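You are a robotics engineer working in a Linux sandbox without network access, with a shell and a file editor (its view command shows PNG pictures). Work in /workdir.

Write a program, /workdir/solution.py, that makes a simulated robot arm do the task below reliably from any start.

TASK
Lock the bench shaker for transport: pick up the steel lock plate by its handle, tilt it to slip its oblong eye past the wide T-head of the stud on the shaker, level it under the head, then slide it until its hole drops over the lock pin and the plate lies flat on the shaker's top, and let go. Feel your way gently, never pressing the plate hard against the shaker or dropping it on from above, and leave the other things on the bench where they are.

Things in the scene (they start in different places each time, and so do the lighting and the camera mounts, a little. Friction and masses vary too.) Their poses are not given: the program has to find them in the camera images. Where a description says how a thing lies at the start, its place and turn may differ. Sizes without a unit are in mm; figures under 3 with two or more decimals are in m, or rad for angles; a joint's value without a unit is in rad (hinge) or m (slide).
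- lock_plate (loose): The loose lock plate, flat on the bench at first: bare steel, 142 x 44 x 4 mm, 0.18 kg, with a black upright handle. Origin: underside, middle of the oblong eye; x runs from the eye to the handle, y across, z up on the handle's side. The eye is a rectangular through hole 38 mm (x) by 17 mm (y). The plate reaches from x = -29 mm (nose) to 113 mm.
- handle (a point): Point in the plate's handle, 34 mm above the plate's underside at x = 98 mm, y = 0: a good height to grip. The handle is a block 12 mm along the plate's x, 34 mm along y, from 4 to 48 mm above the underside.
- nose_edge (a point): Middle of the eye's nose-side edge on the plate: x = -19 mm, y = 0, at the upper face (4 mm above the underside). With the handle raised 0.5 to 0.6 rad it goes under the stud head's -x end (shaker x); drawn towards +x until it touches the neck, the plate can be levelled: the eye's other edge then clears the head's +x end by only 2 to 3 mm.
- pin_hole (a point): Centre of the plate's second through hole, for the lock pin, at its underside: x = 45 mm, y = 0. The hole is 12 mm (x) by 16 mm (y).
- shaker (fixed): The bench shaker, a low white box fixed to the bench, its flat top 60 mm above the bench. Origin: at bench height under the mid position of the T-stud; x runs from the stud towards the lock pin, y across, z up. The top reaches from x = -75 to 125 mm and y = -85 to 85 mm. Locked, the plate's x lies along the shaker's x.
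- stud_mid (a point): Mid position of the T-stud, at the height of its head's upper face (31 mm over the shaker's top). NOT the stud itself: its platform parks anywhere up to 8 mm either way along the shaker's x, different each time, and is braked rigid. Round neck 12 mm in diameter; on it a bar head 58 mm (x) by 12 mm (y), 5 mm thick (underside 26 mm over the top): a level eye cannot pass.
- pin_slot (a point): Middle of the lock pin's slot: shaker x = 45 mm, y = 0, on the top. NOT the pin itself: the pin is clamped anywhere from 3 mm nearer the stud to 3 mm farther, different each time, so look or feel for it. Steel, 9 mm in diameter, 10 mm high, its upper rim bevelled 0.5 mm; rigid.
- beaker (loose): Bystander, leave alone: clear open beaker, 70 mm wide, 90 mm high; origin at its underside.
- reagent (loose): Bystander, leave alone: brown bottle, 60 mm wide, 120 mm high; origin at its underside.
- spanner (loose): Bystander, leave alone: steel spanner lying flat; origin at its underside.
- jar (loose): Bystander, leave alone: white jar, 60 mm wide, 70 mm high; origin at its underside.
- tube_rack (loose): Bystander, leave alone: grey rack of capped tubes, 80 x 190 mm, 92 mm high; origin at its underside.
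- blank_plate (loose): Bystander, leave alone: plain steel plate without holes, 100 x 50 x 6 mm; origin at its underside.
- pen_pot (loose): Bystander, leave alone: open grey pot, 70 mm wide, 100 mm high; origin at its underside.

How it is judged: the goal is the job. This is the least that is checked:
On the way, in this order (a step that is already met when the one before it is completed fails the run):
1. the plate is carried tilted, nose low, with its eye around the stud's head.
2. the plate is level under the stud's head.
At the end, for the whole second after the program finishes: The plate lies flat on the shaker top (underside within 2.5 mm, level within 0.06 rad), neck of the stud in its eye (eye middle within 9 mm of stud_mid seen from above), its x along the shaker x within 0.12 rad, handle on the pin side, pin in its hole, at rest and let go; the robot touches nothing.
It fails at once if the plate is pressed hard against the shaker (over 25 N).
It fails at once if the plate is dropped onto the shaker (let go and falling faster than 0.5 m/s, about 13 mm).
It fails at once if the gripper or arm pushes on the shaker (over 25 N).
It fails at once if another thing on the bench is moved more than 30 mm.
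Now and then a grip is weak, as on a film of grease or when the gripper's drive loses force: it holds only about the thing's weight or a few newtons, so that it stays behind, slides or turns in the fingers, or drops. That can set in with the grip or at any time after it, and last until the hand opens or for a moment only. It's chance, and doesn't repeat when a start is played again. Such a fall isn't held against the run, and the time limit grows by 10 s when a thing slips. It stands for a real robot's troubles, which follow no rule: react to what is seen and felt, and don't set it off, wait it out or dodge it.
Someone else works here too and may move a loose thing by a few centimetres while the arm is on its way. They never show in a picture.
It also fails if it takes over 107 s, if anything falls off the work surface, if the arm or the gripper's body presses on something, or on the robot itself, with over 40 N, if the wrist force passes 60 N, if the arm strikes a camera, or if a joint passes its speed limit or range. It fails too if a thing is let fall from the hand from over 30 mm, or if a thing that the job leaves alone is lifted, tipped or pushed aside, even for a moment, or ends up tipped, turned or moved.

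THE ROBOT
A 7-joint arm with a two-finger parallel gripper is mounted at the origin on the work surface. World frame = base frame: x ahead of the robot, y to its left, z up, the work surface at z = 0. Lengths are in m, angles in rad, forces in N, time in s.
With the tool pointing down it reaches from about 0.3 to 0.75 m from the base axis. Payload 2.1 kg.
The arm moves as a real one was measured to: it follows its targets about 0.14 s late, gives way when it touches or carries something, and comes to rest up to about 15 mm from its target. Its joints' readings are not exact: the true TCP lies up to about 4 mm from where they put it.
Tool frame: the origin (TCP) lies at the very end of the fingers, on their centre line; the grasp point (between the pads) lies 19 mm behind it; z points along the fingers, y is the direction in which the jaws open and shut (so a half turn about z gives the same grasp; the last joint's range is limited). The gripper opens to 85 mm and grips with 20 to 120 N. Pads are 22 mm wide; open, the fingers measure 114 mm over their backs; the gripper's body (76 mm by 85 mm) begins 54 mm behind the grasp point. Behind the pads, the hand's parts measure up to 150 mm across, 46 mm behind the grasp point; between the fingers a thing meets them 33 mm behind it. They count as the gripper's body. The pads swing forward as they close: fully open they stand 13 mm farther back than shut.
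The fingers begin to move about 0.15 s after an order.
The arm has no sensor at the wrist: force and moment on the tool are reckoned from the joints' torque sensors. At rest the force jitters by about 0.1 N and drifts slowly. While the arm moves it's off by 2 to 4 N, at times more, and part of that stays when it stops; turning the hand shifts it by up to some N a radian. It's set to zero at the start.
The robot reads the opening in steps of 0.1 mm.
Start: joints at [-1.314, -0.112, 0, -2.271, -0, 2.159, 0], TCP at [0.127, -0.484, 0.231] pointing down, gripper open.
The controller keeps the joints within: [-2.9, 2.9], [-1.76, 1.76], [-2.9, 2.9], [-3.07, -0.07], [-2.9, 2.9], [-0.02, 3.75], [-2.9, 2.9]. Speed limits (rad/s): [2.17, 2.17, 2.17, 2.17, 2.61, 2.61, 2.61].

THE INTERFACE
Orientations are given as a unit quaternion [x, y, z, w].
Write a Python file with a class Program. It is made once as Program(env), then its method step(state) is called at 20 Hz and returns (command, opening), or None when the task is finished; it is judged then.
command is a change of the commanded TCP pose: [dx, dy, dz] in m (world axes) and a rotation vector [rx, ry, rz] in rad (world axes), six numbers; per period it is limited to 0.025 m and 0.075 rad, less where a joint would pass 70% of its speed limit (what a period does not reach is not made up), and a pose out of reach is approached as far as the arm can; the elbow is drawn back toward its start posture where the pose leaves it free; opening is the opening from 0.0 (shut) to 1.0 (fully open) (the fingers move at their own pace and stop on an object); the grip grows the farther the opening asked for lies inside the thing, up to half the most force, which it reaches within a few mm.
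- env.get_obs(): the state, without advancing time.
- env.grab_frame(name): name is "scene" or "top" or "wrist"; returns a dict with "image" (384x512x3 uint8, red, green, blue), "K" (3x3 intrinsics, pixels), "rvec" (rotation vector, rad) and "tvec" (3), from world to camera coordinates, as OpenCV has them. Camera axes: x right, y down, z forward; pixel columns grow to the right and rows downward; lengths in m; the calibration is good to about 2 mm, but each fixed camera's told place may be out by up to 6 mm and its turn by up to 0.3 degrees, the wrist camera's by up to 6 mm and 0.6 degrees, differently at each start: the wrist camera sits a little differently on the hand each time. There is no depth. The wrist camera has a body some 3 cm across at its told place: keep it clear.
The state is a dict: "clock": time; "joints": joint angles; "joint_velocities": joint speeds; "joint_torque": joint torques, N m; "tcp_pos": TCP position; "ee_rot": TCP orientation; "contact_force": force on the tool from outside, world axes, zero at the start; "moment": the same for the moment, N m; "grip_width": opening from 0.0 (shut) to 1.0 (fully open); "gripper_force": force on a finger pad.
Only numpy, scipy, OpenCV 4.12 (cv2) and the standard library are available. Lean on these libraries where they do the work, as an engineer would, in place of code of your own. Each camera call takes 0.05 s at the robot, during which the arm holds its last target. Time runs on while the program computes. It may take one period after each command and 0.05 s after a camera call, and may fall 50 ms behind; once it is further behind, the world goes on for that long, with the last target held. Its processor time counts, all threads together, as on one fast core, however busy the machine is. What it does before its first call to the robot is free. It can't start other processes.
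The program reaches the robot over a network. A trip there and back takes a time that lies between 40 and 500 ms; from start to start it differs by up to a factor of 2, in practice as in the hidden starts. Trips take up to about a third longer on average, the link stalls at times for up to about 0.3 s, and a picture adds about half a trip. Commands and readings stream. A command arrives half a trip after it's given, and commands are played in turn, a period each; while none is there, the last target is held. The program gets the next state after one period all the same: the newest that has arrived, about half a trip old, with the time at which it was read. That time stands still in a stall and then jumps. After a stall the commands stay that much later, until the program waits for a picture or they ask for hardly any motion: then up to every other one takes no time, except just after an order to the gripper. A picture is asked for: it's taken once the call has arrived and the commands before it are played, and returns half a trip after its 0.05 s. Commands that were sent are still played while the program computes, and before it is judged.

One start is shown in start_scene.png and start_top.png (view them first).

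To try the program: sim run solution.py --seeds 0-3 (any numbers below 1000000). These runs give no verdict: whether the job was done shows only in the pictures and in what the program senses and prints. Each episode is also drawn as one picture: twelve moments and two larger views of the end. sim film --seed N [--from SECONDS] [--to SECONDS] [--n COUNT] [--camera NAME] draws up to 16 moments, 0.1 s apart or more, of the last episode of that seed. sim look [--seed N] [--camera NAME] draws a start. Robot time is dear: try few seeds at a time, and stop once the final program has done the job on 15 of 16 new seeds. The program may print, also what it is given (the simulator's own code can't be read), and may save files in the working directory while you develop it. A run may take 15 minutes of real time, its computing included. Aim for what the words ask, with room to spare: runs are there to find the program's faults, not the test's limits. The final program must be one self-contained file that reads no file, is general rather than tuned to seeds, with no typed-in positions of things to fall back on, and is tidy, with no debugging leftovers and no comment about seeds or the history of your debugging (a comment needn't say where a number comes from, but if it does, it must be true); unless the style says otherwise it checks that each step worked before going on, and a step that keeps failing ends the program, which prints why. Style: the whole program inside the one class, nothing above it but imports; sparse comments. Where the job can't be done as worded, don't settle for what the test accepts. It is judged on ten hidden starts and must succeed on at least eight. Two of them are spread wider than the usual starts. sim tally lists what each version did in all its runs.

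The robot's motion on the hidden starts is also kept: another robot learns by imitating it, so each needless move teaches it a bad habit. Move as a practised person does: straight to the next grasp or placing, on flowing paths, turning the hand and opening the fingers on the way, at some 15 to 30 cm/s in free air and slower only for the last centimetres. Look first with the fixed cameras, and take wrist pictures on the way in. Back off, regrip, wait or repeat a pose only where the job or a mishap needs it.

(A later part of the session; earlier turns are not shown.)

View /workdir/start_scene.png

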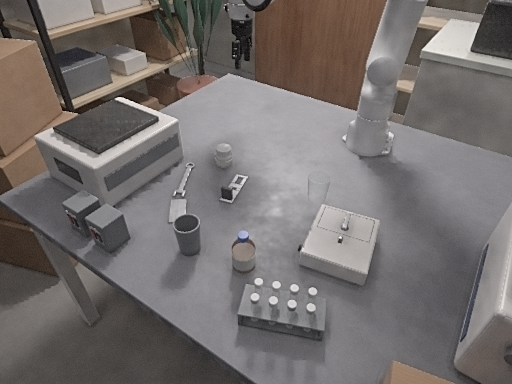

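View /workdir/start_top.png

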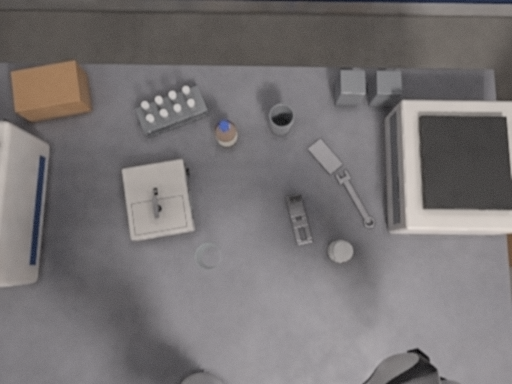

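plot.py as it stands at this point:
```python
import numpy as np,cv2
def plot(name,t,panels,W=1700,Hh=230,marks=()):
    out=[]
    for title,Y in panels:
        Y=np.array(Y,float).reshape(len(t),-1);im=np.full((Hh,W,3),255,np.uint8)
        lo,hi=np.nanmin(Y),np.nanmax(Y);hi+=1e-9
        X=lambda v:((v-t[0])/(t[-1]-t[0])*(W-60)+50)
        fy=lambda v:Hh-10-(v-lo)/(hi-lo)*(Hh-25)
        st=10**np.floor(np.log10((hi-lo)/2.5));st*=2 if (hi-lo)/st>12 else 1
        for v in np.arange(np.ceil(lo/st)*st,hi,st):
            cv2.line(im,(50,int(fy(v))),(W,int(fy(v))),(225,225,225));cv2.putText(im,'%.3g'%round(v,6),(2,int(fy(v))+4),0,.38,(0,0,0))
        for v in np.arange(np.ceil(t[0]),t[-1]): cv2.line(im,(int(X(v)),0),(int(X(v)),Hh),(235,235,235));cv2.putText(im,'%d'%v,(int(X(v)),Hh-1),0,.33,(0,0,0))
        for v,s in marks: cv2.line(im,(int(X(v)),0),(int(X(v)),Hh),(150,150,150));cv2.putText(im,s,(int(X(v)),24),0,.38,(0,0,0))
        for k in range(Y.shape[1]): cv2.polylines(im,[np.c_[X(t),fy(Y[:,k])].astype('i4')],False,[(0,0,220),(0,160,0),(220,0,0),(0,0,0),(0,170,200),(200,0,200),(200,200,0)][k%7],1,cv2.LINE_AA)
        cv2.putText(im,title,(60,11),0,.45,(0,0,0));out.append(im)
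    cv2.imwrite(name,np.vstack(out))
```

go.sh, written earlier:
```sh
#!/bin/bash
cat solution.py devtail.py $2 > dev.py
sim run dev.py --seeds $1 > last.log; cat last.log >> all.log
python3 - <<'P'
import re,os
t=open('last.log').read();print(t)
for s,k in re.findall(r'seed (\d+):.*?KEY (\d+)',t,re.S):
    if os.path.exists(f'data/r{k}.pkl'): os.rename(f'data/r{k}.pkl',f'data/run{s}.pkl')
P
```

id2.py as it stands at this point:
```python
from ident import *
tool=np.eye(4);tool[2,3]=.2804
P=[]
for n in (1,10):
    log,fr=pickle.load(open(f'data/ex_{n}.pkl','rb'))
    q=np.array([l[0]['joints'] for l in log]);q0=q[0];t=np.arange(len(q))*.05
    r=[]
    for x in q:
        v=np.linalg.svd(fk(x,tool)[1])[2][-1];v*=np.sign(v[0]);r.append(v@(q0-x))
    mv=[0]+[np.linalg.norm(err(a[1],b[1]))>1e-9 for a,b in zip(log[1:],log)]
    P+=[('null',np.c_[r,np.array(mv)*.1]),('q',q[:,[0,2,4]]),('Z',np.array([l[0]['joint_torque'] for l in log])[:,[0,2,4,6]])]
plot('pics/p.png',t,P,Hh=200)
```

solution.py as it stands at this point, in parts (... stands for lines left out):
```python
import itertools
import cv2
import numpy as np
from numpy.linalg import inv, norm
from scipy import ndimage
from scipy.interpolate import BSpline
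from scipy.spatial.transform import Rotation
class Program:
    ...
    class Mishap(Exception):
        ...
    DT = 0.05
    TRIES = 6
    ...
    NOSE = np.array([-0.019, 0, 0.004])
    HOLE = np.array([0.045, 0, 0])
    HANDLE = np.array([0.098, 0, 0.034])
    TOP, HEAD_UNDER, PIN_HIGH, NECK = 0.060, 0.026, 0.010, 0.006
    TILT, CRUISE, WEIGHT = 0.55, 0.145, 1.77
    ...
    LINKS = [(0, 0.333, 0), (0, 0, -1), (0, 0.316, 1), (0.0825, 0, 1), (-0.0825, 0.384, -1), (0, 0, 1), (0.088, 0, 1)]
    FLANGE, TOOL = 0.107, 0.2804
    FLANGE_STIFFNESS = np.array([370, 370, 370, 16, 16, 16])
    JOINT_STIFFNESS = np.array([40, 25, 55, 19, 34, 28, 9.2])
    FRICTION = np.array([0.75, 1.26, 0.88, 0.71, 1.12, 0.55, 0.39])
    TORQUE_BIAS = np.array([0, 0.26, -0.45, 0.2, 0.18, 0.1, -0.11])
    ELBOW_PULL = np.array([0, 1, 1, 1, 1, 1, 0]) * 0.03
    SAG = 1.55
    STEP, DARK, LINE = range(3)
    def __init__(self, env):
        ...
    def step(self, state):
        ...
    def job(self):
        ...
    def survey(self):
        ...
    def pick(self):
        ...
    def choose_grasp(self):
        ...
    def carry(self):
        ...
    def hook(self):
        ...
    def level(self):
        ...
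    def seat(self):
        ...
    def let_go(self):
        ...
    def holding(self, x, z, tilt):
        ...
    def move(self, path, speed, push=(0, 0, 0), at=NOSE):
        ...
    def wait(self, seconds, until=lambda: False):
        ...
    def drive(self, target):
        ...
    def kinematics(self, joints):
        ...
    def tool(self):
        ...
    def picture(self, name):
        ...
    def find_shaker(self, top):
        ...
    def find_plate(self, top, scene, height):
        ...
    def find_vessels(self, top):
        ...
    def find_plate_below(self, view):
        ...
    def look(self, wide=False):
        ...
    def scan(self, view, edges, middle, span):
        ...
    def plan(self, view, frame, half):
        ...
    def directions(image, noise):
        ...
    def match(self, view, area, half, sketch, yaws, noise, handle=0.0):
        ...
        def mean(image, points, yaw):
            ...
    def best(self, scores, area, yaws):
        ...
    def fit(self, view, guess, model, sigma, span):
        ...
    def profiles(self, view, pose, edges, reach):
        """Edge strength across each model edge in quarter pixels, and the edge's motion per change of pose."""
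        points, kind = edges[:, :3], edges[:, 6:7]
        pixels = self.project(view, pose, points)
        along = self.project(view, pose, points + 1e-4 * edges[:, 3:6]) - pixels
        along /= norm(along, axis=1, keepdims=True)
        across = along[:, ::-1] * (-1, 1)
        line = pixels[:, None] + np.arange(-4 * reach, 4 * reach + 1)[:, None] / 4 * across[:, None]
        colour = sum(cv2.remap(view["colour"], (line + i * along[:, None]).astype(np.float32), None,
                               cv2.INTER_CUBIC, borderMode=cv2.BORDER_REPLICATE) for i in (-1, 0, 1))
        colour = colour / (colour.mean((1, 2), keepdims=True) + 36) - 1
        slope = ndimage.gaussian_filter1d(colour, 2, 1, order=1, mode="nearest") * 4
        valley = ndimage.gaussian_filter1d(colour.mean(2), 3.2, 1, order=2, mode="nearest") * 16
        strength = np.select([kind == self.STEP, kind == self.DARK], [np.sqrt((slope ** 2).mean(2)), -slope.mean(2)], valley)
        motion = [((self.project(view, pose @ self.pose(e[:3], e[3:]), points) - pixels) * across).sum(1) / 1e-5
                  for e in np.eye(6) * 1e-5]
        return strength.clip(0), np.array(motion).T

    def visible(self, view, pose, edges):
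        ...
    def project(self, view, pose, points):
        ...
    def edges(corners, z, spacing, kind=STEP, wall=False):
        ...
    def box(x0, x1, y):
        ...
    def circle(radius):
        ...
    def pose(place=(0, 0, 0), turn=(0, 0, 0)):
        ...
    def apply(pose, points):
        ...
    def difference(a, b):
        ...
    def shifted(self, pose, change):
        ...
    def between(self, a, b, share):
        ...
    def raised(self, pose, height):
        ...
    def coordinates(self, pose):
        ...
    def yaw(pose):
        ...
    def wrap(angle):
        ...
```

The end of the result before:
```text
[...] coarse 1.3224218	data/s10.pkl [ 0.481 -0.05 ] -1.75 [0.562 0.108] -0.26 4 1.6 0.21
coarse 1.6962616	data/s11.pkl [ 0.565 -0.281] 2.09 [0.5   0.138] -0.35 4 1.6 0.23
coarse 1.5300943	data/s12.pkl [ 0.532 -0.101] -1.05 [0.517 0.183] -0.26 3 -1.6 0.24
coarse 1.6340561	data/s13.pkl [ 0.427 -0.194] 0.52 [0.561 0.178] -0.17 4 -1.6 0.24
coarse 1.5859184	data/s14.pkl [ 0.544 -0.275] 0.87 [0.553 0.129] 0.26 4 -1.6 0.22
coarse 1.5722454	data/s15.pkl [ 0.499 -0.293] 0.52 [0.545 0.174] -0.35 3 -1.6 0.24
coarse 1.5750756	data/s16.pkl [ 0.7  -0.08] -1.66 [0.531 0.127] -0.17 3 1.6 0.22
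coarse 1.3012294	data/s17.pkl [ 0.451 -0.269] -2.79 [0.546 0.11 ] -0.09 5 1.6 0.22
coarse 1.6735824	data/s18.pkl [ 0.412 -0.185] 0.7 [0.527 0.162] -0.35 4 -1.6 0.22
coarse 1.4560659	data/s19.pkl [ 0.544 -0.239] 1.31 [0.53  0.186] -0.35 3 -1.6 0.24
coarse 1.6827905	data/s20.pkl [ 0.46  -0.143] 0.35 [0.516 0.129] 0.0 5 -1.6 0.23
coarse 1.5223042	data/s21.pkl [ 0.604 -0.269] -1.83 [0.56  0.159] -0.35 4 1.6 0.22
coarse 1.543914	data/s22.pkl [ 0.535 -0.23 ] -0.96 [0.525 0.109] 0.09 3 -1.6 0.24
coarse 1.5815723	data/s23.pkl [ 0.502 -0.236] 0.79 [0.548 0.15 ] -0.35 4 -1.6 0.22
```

```bash
cd /workdir; sed -i 's/, -slope.mean(2)\]/, slope.mean(2)]/' solution.py; ./go.sh 2-3
cat > show.py <<'E'
import pickle,sys,numpy as np,cv2
from plot import plot
from solution import Program as P
from scipy.spatial.transform import Rotation as R
n=sys.argv[1];log,fr=pickle.load(open(f'data/run{n}.pkl','rb'))
ims=[cv2.putText(f[1]['image'].copy(),f[0]+' %.1f'%f[3]['clock'],(5,15),0,.5,(255,255,0)) for f in fr[2:]][:16]
while len(ims)%4: ims.append(ims[0]*0)
cv2.imwrite('pics/w.png',np.vstack([np.hstack(ims[i:i+4]) for i in range(0,len(ims),4)])[...,::-1])
t0=float(sys.argv[2]) if len(sys.argv)>2 else 0;t1=float(sys.argv[3]) if len(sys.argv)>3 else 1e3
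L=[l for l in log if l[5] is not None and t0<=l[0]['clock']<=t1];t=np.array([l[0]['clock'] for l in L])
def rel(l,T):
    X=np.linalg.inv(l[6])@T@l[5];return np.r_[P.apply(X,P.NOSE)*1e3,R.from_matrix(X[:3,:3]).as_rotvec()]
M=np.array([rel(l,P.pose(l[0]['tcp_pos'],R.from_quat(l[0]['ee_rot']).as_rotvec())) for l in L]);T=np.array([rel(l,l[4]) for l in L])
m=[(t[i],L[i][3]) for i in range(1,len(t)) if L[i][3]!=L[i-1][3]]
c=lambda a,lo,hi:np.clip(np.c_[T[:,a],M[:,a]],lo,hi)
plot('pics/p.png',t,[('x ref red, meas green',c(0,-45,0)),('y',c(1,-6,6)),('z',c(2,-3,50)),('pitch',c(4,-.6,.1)),('roll yaw',np.clip(M[:,[3,5]],-.05,.05)),('F',[l[6][:3,:3].T@l[0]['contact_force'] for l in L]),('grip',[(l[0]['gripper_force'],l[0]['grip_width']*85) for l in L])],Hh=175,marks=m)
E
python3 show.py 2 7
```

View /workdir/pics/w.png

View /workdir/pics/p.png

```text
seed 2: ran (26.02 s, 0.57 s of it while the program computed)
  peaks (forces smoothed over 0.04 s; joint_speed as a share of its limit): {'wrist_N': 15.48, 'joint_speed': 0.71}; upsets: ['lock_plate was moved 19 mm at 3.7 s']
  printed:
    coarse 1.3226608
    below 0.76272964 0.91467875 [17.7 -8.2 -3.6  0.2  3.3 19. ]
    held 0.87 [-0.1 -1.3  0.2 -7.8 -5.1  7.4]
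    stud 0.91 [-2.4 -4.7 -1.8  1.1 -0.1 15.9]
    slot 0.041999999999999996 0.0428
    10.6 carry nose [-38.   -9.8  70.1] rot [  15.3 -514.7   72.1] F [-1.1 -2.9 -2. ] grip 60 11.3
    held 0.83 [-0.  -0.  -0.2 -2.  -0.5 -0.7]
    stud 0.81 [ 0.   0.1 -0.5 -2.9  1.1  3. ]
    13.8 hook nose [ -3.4 -22.6  41. ] rot [  18.3 -534.2   83.7] F [ 1.  -0.9 -2.5] grip 60 11.3
    held 0.84 [-0.4 -0.6 -0.5 -2.9 -4.9  1.7]
    stud 0.9 [-0.5 -0.5 -1.4 -0.8 -3.7 -6.6]
    16.2 level nose [  7.1 -17.7  37.8] rot [44.2  8.1 83. ] F [-0.4 -1.7 -0.3] grip 60 11.3
    held 0.76 [  0.1   0.4  -1.   -7.6 -10.    2.8]
    stud 0.96 [-0.4 -0.5 -0.2  2.   1.7 -0.5]
    20.5 seat nose [-18.  -16.1  35.1] rot [56.9 20.5 76. ] F [-1.5 -2.  12.8] grip 62 11.3
    Locked.
    KEY 482319
seed 3: ran (23.79 s, 0.44 s of it while the program computed)
  peaks (forces smoothed over 0.04 s; joint_speed as a share of its limit): {'wrist_N': 15.35, 'joint_speed': 0.73}; upsets: ['lock_plate was moved 25 mm at 2.6 s']
  printed:
    coarse 1.5377657
    below 0.77740204 0.89268965 [-13.   24.   -1.3  -2.7   2.2 -15.9]
    held 0.92 [-1.2 -0.9 -2.4 -8.   5.4  0.6]
    stud 0.79 [-4.   5.9  1.5  0.   0.9 36. ]
    slot 0.046799999999999994 0.04479999999999999
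    9.0 carry nose [-38.7 -17.1  70.2] rot [ -13.9 -511.5    1.8] F [ 0.1 -0.2 -2.9] grip 60 11.3
    held 0.9 [-0.1 -0.2 -0.3 -1.8 -2.4 -0. ]
    stud 0.81 [-0.   0.4 -0.8 -2.4  0.1  5.8]
    12.1 hook nose [-10.5 -19.   45. ] rot [   0.4 -544.8   27.8] F [-0.4 -0.7 -3.6] grip 60 11.3
    held 0.88 [-0.  -0.1  0.3 -1.3 13.5  4.2]
    stud 0.89 [ 1.4 -0.7  0.3  2.1  3.  -7.7]
    14.3 level nose [ -0.7 -16.7  36.1] rot [-6.7 -4.2 34.6] F [-0.2 -0.2 -3.8] grip 60 11.3
    held 0.8 [ 0.2  0.5 -1.  -2.9 -3.2 -4.6]
    stud 0.9 [-0.3 -0.4 -0.5 -0.5  1.8 -0.5]
    18.4 seat nose [-19.9 -16.2  34.8] rot [13.9  8.2 37.9] F [ 0.  -0.9 14.7] grip 62 11.3
    Locked.
    KEY 261257
seed 2 drawn, picture: /workdir/pics/film_30_2.png
seed 3 drawn, picture: /workdir/pics/film_30_3.png
2 run
```

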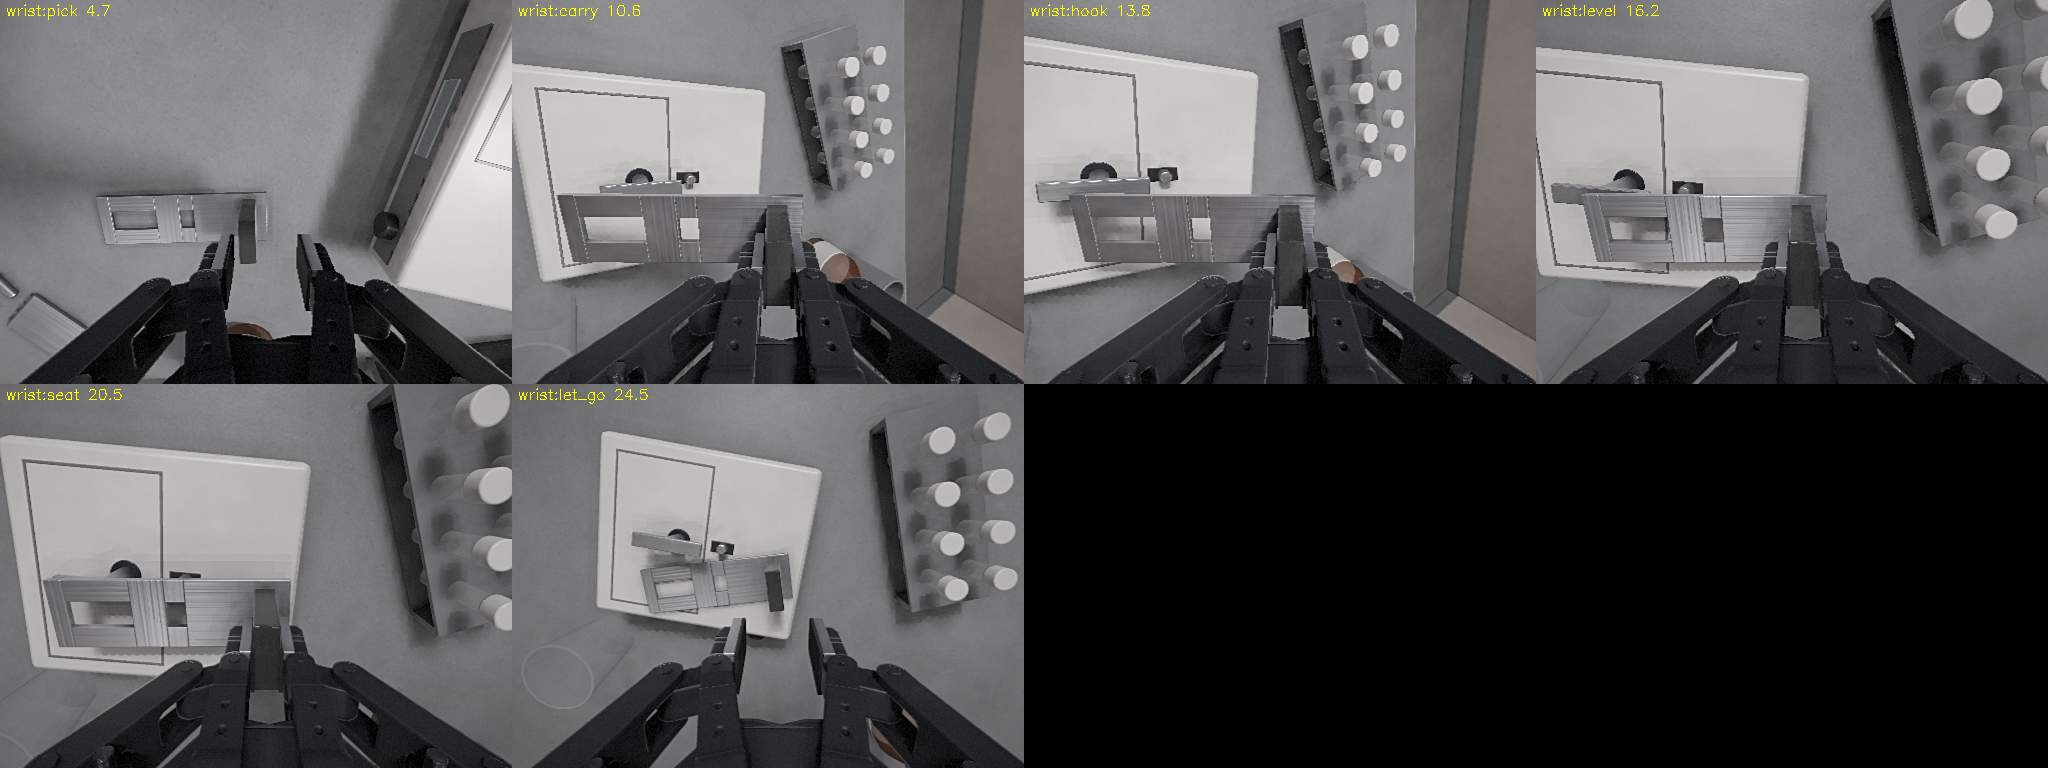

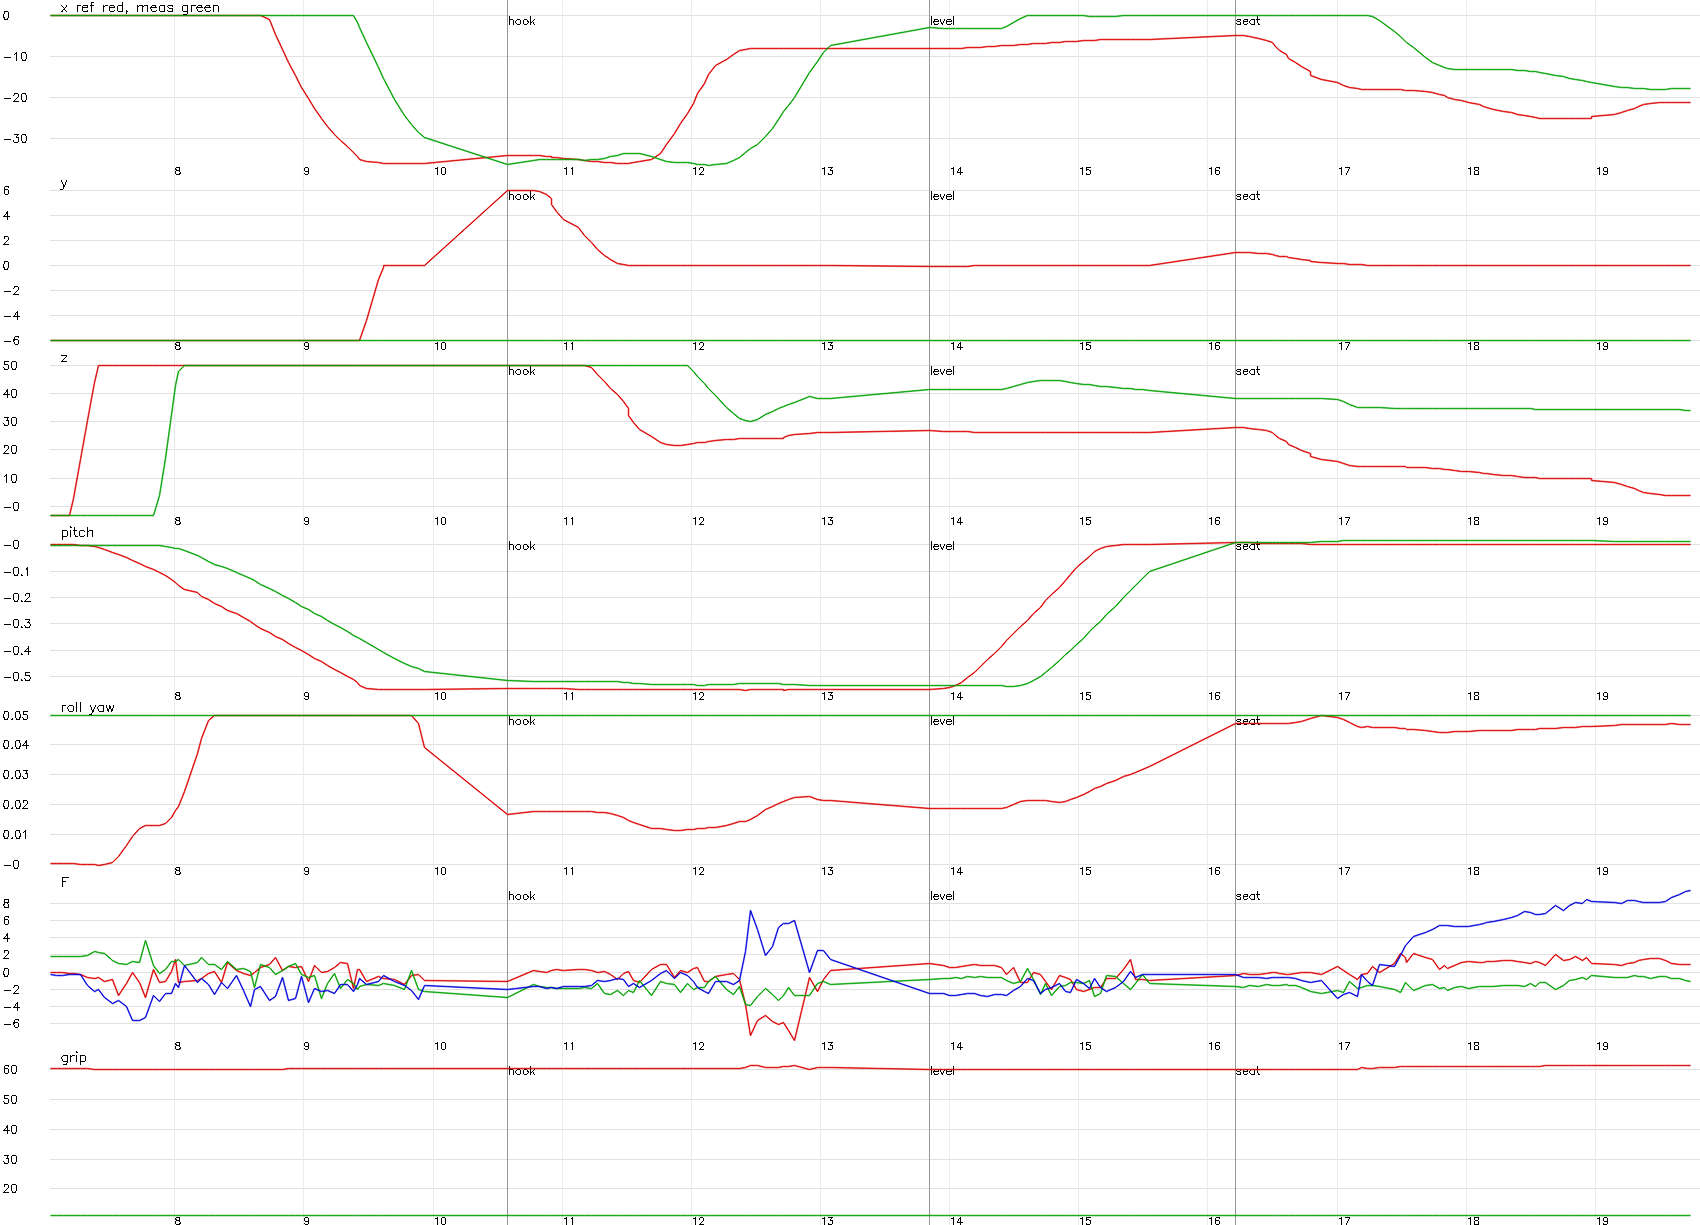

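```bash
cd /workdir; cat > trk.py <<'E'
import pickle,sys,numpy as np
from plot import plot
from solution import Program as P
from scipy.spatial.transform import Rotation as R
log,fr=pickle.load(open(f'data/run{sys.argv[1]}.pkl','rb'))
t=np.array([l[0]['clock'] for l in log]);v=np.array([l[0]['joint_velocities'] for l in log]);p=np.array([l[0]['tcp_pos'] for l in log])
c=np.array([P.difference(a[1],b[1]) for a,b in zip(log[1:],log)]+[np.zeros(6)])
m=[(t[i],log[i][3]) for i in range(1,len(t)) if log[i][3]!=log[i-1][3]]
plot('pics/p.png',t,[('qd',v),('pos',p),('cmd v',c[:,:3]*20),('cmd w',c[:,3:]*20),('F',[l[0]['contact_force'] for l in log])],marks=m)
np.set_printoptions(precision=1,suppress=True)
for n,f,i,st in fr[2:]: print(n,P.difference(P.pose(st['tcp_pos'],R.from_quat(st['ee_rot']).as_rotvec()),log[i-1][4])*1e3)
E
python3 trk.py 3
```

View /workdir/pics/p.png

```text
wrist:pick [-1.7  0.8 -2.4 -0.  -3.6 -0.7]
wrist:carry [ -3.3 -11.4   2.3 -10.4  33.1  32.6]
wrist:hook [ -0.7 -14.3  18.3 -10.9   1.6  31.1]
wrist:level [  6.7 -12.9  10.7   9.   -1.2  31.8]
wrist:seat [  0.1 -12.7  28.6  10.1   7.3  32.2]
wrist:let_go [ -4.1 -13.7   9.2   3.7  23.7  32.7]
```

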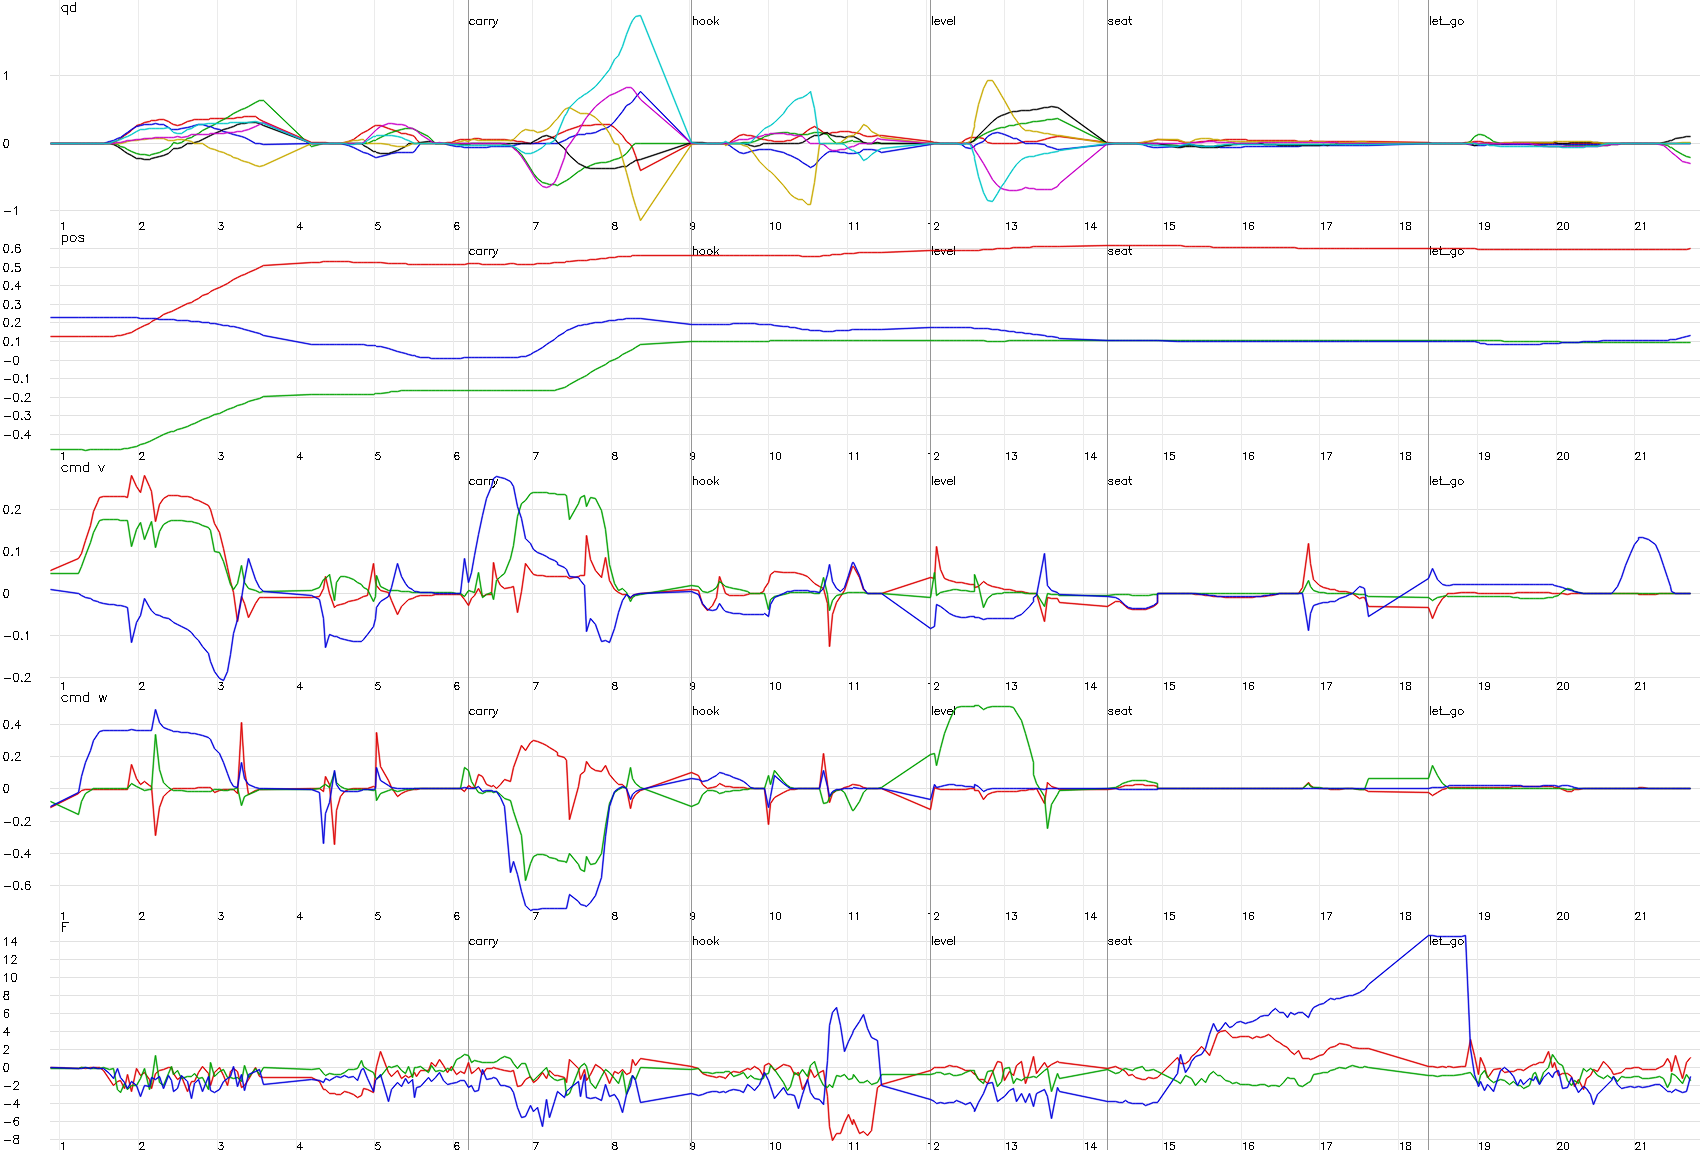

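```bash
cd /workdir; cat > sing.py <<'E'
import pickle,numpy as np
from solution import Program
np.set_printoptions(precision=2,suppress=True,linewidth=170)
p=Program(None)
for n in (2,3):
    log,fr=pickle.load(open(f'data/run{n}.pkl','rb'))
    for l in log[::4]:
        if l[3] in('carry','hook','level'):
            q=l[0]['joints'];J=p.kinematics(q)[1];print(l[3],q,'%.3f'%np.linalg.svd(J)[1][-1],np.linalg.svd(J)[0][:,-1])
E
python3 sing.py
```

```text
carry [-0.34  0.5   0.18 -2.08 -0.16  2.58  0.01] 0.196 [-0.93  0.11  0.14 -0.01 -0.32  0.  ]
carry [-0.33  0.5   0.16 -2.08 -0.14  2.58  0.01] 0.196 [-0.93  0.11  0.14 -0.01 -0.32  0.  ]
carry [-0.32  0.5   0.15 -2.08 -0.13  2.58 -0.  ] 0.196 [-0.93  0.12  0.14 -0.01 -0.32  0.  ]
carry [-0.31  0.5   0.14 -2.08 -0.13  2.58 -0.01] 0.196 [-0.93  0.12  0.13 -0.02 -0.32  0.  ]
carry [-0.3   0.48  0.14 -2.08 -0.11  2.56 -0.02] 0.196 [-0.93  0.12  0.12 -0.01 -0.33  0.  ]
carry [-0.3   0.4   0.14 -2.08 -0.07  2.47 -0.04] 0.195 [ 0.93 -0.11 -0.04  0.01  0.33 -0.01]
carry [-0.29  0.3   0.14 -2.06 -0.03  2.36 -0.02] 0.192 [-0.93  0.11 -0.06 -0.01 -0.34  0.01]
carry [-0.27  0.21  0.14 -2.06  0.04  2.27  0.09] 0.191 [ 0.92 -0.1   0.15  0.    0.35  0.  ]
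carry [-0.25  0.16  0.14 -2.08  0.1   2.28  0.23] 0.194 [-0.92  0.08 -0.18  0.01 -0.35 -0.01]
carry [-0.23  0.13  0.14 -2.13  0.17  2.32  0.38] 0.197 [ 0.92 -0.06  0.18 -0.03  0.35  0.01]
carry [-0.2   0.08  0.14 -2.18  0.22  2.39  0.56] 0.200 [ 0.91 -0.01  0.19 -0.07  0.35  0.  ]
carry [-0.17  0.03  0.14 -2.24  0.24  2.47  0.74] 0.203 [ 0.9   0.08  0.2  -0.12  0.35 -0.03]
carry [-0.14 -0.01  0.15 -2.31  0.23  2.57  0.96] 0.202 [ 0.85  0.24  0.19 -0.24  0.33 -0.11]
carry [-0.12 -0.05  0.18 -2.36  0.17  2.67  1.21] 0.190 [ 0.71  0.47  0.08 -0.39  0.24 -0.24]
carry [-0.12 -0.07  0.23 -2.42  0.02  2.76  1.55] 0.163 [ 0.5   0.61 -0.23 -0.47  0.03 -0.33]
carry [-0.17 -0.08  0.31 -2.45 -0.22  2.81  1.95] 0.129 [ 0.4   0.53 -0.54 -0.4  -0.16 -0.29]
hook [-0.26 -0.02  0.43 -2.44 -0.72  2.82  2.64] 0.100 [-0.24 -0.28  0.82  0.22  0.34  0.14]
hook [-0.26 -0.02  0.43 -2.44 -0.72  2.82  2.64] 0.100 [-0.24 -0.28  0.82  0.22  0.34  0.14]
hook [-0.26 -0.02  0.43 -2.44 -0.72  2.82  2.64] 0.100 [-0.24 -0.28  0.82  0.22  0.34  0.14]
hook [-0.26 -0.02  0.43 -2.44 -0.72  2.82  2.64] 0.100 [-0.24 -0.28  0.82  0.22  0.34  0.14]
hook [-0.26 -0.02  0.43 -2.44 -0.74  2.83  2.65] 0.099 [-0.23 -0.27  0.83  0.21  0.35  0.14]
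hook [-0.26 -0.01  0.41 -2.45 -0.81  2.85  2.7 ] 0.095 [-0.17 -0.23  0.85  0.19  0.37  0.12]
hook [-0.26  0.01  0.4  -2.46 -0.88  2.86  2.75] 0.092 [-0.12 -0.2   0.86  0.17  0.39  0.1 ]
hook [-0.24  0.03  0.37 -2.45 -0.93  2.88  2.8 ] 0.091 [-0.06 -0.17  0.87  0.16  0.42  0.09]
hook [-0.17  0.06  0.29 -2.44 -0.99  2.89  2.85] 0.093 [ 0.03 -0.15  0.87  0.14  0.45  0.08]
hook [-0.13  0.07  0.26 -2.42 -0.96  2.89  2.82] 0.096 [ 0.06 -0.16  0.85  0.15  0.46  0.09]
hook [-0.12  0.08  0.24 -2.41 -0.95  2.89  2.8 ] 0.097 [ 0.07 -0.17  0.85  0.16  0.46  0.1 ]
hook [-0.1   0.09  0.21 -2.38 -0.93  2.89  2.78] 0.101 [ 0.11 -0.18  0.83  0.18  0.47  0.11]
level [-0.04  0.1   0.14 -2.37 -0.91  2.89  2.75] 0.104 [ 0.16 -0.19  0.81  0.19  0.49  0.12]
level [-0.04  0.1   0.14 -2.37 -0.91  2.89  2.75] 0.104 [ 0.16 -0.19  0.81  0.19  0.49  0.12]
level [-0.04  0.1   0.14 -2.37 -0.91  2.89  2.75] 0.104 [ 0.16 -0.19  0.81  0.19  0.49  0.12]
level [-0.03  0.1   0.13 -2.37 -0.9   2.89  2.74] 0.104 [ 0.16 -0.2   0.8   0.19  0.49  0.12]
level [-0.02  0.11  0.13 -2.35 -0.77  2.87  2.62] 0.115 [ 0.16 -0.27  0.77  0.25  0.47  0.16]
level [-0.02  0.15  0.14 -2.3  -0.55  2.81  2.41] 0.144 [ 0.12 -0.39  0.7   0.36  0.41  0.22]
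level [-0.04  0.19  0.17 -2.24 -0.38  2.73  2.26] 0.180 [-0.03 -0.49  0.63  0.43  0.32  0.25]
level [-0.06  0.25  0.19 -2.16 -0.25  2.62  2.13] 0.200 [-0.89 -0.3   0.1   0.2  -0.23  0.1 ]
level [-0.08  0.32  0.2  -2.06 -0.16  2.5   2.04] 0.192 [ 0.92  0.19  0.02 -0.12  0.3  -0.04]
carry [-0.5   0.41  0.18 -2.24 -0.14  2.64  0.51] 0.207 [-0.9   0.19  0.24  0.02 -0.31  0.02]
carry [-0.49  0.41  0.17 -2.24 -0.14  2.64  0.5 ] 0.208 [-0.9   0.19  0.23  0.01 -0.31  0.02]
carry [-0.48  0.41  0.16 -2.24 -0.13  2.64  0.49] 0.208 [ 0.9  -0.2  -0.22 -0.    0.31 -0.02]
carry [-0.46  0.4   0.15 -2.24 -0.12  2.64  0.49] 0.208 [ 0.9  -0.21 -0.21  0.01  0.32 -0.02]
carry [-0.46  0.36  0.15 -2.24 -0.08  2.6   0.46] 0.207 [-0.91  0.21  0.17 -0.   -0.32  0.02]
carry [-0.46  0.26  0.15 -2.23 -0.05  2.48  0.44] 0.205 [-0.91  0.22  0.05 -0.02 -0.34  0.02]
carry [-0.44  0.18  0.15 -2.22 -0.01  2.4   0.45] 0.204 [-0.91  0.22 -0.04 -0.02 -0.34  0.02]
carry [-0.39  0.03  0.16 -2.26  0.13  2.37  0.58] 0.205 [-0.92  0.14 -0.14  0.02 -0.35  0.02]
carry [-0.35 -0.02  0.18 -2.31  0.19  2.41  0.68] 0.206 [-0.92  0.06 -0.14  0.07 -0.35  0.03]
carry [-0.28 -0.09  0.23 -2.4   0.27  2.56  0.91] 0.198 [ 0.88  0.2   0.11 -0.24  0.33 -0.12]
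carry [-0.25 -0.14  0.31 -2.47  0.25  2.72  1.19] 0.167 [-0.71 -0.48  0.03  0.4  -0.21  0.25]
carry [-0.27 -0.15  0.43 -2.52  0.1   2.86  1.52] 0.117 [ 0.58  0.55 -0.33 -0.41  0.02 -0.29]
hook [-0.43 -0.08  0.6  -2.56 -0.25  3.    1.95] 0.057 [ 0.44  0.42 -0.69 -0.29 -0.17 -0.21]
hook [-0.43 -0.08  0.6  -2.56 -0.25  3.    1.95] 0.057 [ 0.44  0.42 -0.69 -0.29 -0.17 -0.21]
hook [-0.42 -0.08  0.59 -2.56 -0.26  3.    1.96] 0.057 [ 0.44  0.42 -0.69 -0.29 -0.18 -0.21]
hook [-0.4  -0.08  0.56 -2.56 -0.27  3.02  1.96] 0.055 [ 0.41  0.43 -0.69 -0.3  -0.19 -0.22]
hook [-0.39 -0.06  0.54 -2.56 -0.32  3.04  1.99] 0.050 [ 0.37  0.42 -0.72 -0.29 -0.22 -0.21]
hook [-0.38 -0.03  0.52 -2.56 -0.45  3.07  2.08] 0.041 [ 0.27  0.39 -0.77 -0.26 -0.27 -0.2 ]
hook [-0.36  0.    0.48 -2.56 -0.6   3.09  2.2 ] 0.037 [ 0.17  0.34 -0.82 -0.22 -0.33 -0.17]
hook [-0.32  0.03  0.41 -2.55 -0.74  3.1   2.32] 0.039 [ 0.06  0.29 -0.84 -0.19 -0.38 -0.15]
hook [-0.29  0.05  0.38 -2.52 -0.74  3.09  2.32] 0.043 [-0.03 -0.3   0.83  0.2   0.39  0.16]
hook [-0.26  0.06  0.36 -2.5  -0.74  3.07  2.31] 0.049 [-0.02 -0.31  0.82  0.21  0.4   0.17]
hook [-0.23  0.06  0.33 -2.49 -0.71  3.06  2.29] 0.053 [-0.01 -0.33  0.81  0.22  0.4   0.18]
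hook [-0.2   0.06  0.31 -2.49 -0.67  3.07  2.25] 0.053 [-0.01 -0.35  0.79  0.24  0.4   0.2 ]
level [-0.14  0.06  0.24 -2.48 -0.62  3.08  2.21] 0.052 [ 0.03 -0.39  0.75  0.27  0.4   0.22]
level [-0.14  0.06  0.24 -2.48 -0.62  3.08  2.21] 0.052 [ 0.03 -0.39  0.75  0.27  0.4   0.22]
level [-0.13  0.06  0.23 -2.48 -0.61  3.08  2.2 ] 0.053 [ 0.04 -0.39  0.74  0.28  0.4   0.23]
level [-0.12  0.08  0.24 -2.45 -0.5   3.04  2.1 ] 0.067 [ 0.   -0.45  0.7   0.33  0.37  0.25]
level [-0.12  0.12  0.27 -2.38 -0.32  2.91  1.94] 0.110 [-0.12 -0.53  0.61  0.42  0.27  0.28]
level [-0.12  0.19  0.29 -2.27 -0.23  2.76  1.85] 0.162 [-0.37 -0.56  0.52  0.44  0.14  0.25]
level [-0.11  0.23  0.29 -2.2  -0.2   2.67  1.82] 0.185 [-0.68 -0.5   0.35  0.37 -0.04  0.18]
level [-0.1   0.31  0.28 -2.08 -0.16  2.51  1.78] 0.189 [ 0.9   0.29 -0.05 -0.18  0.27 -0.05]
```

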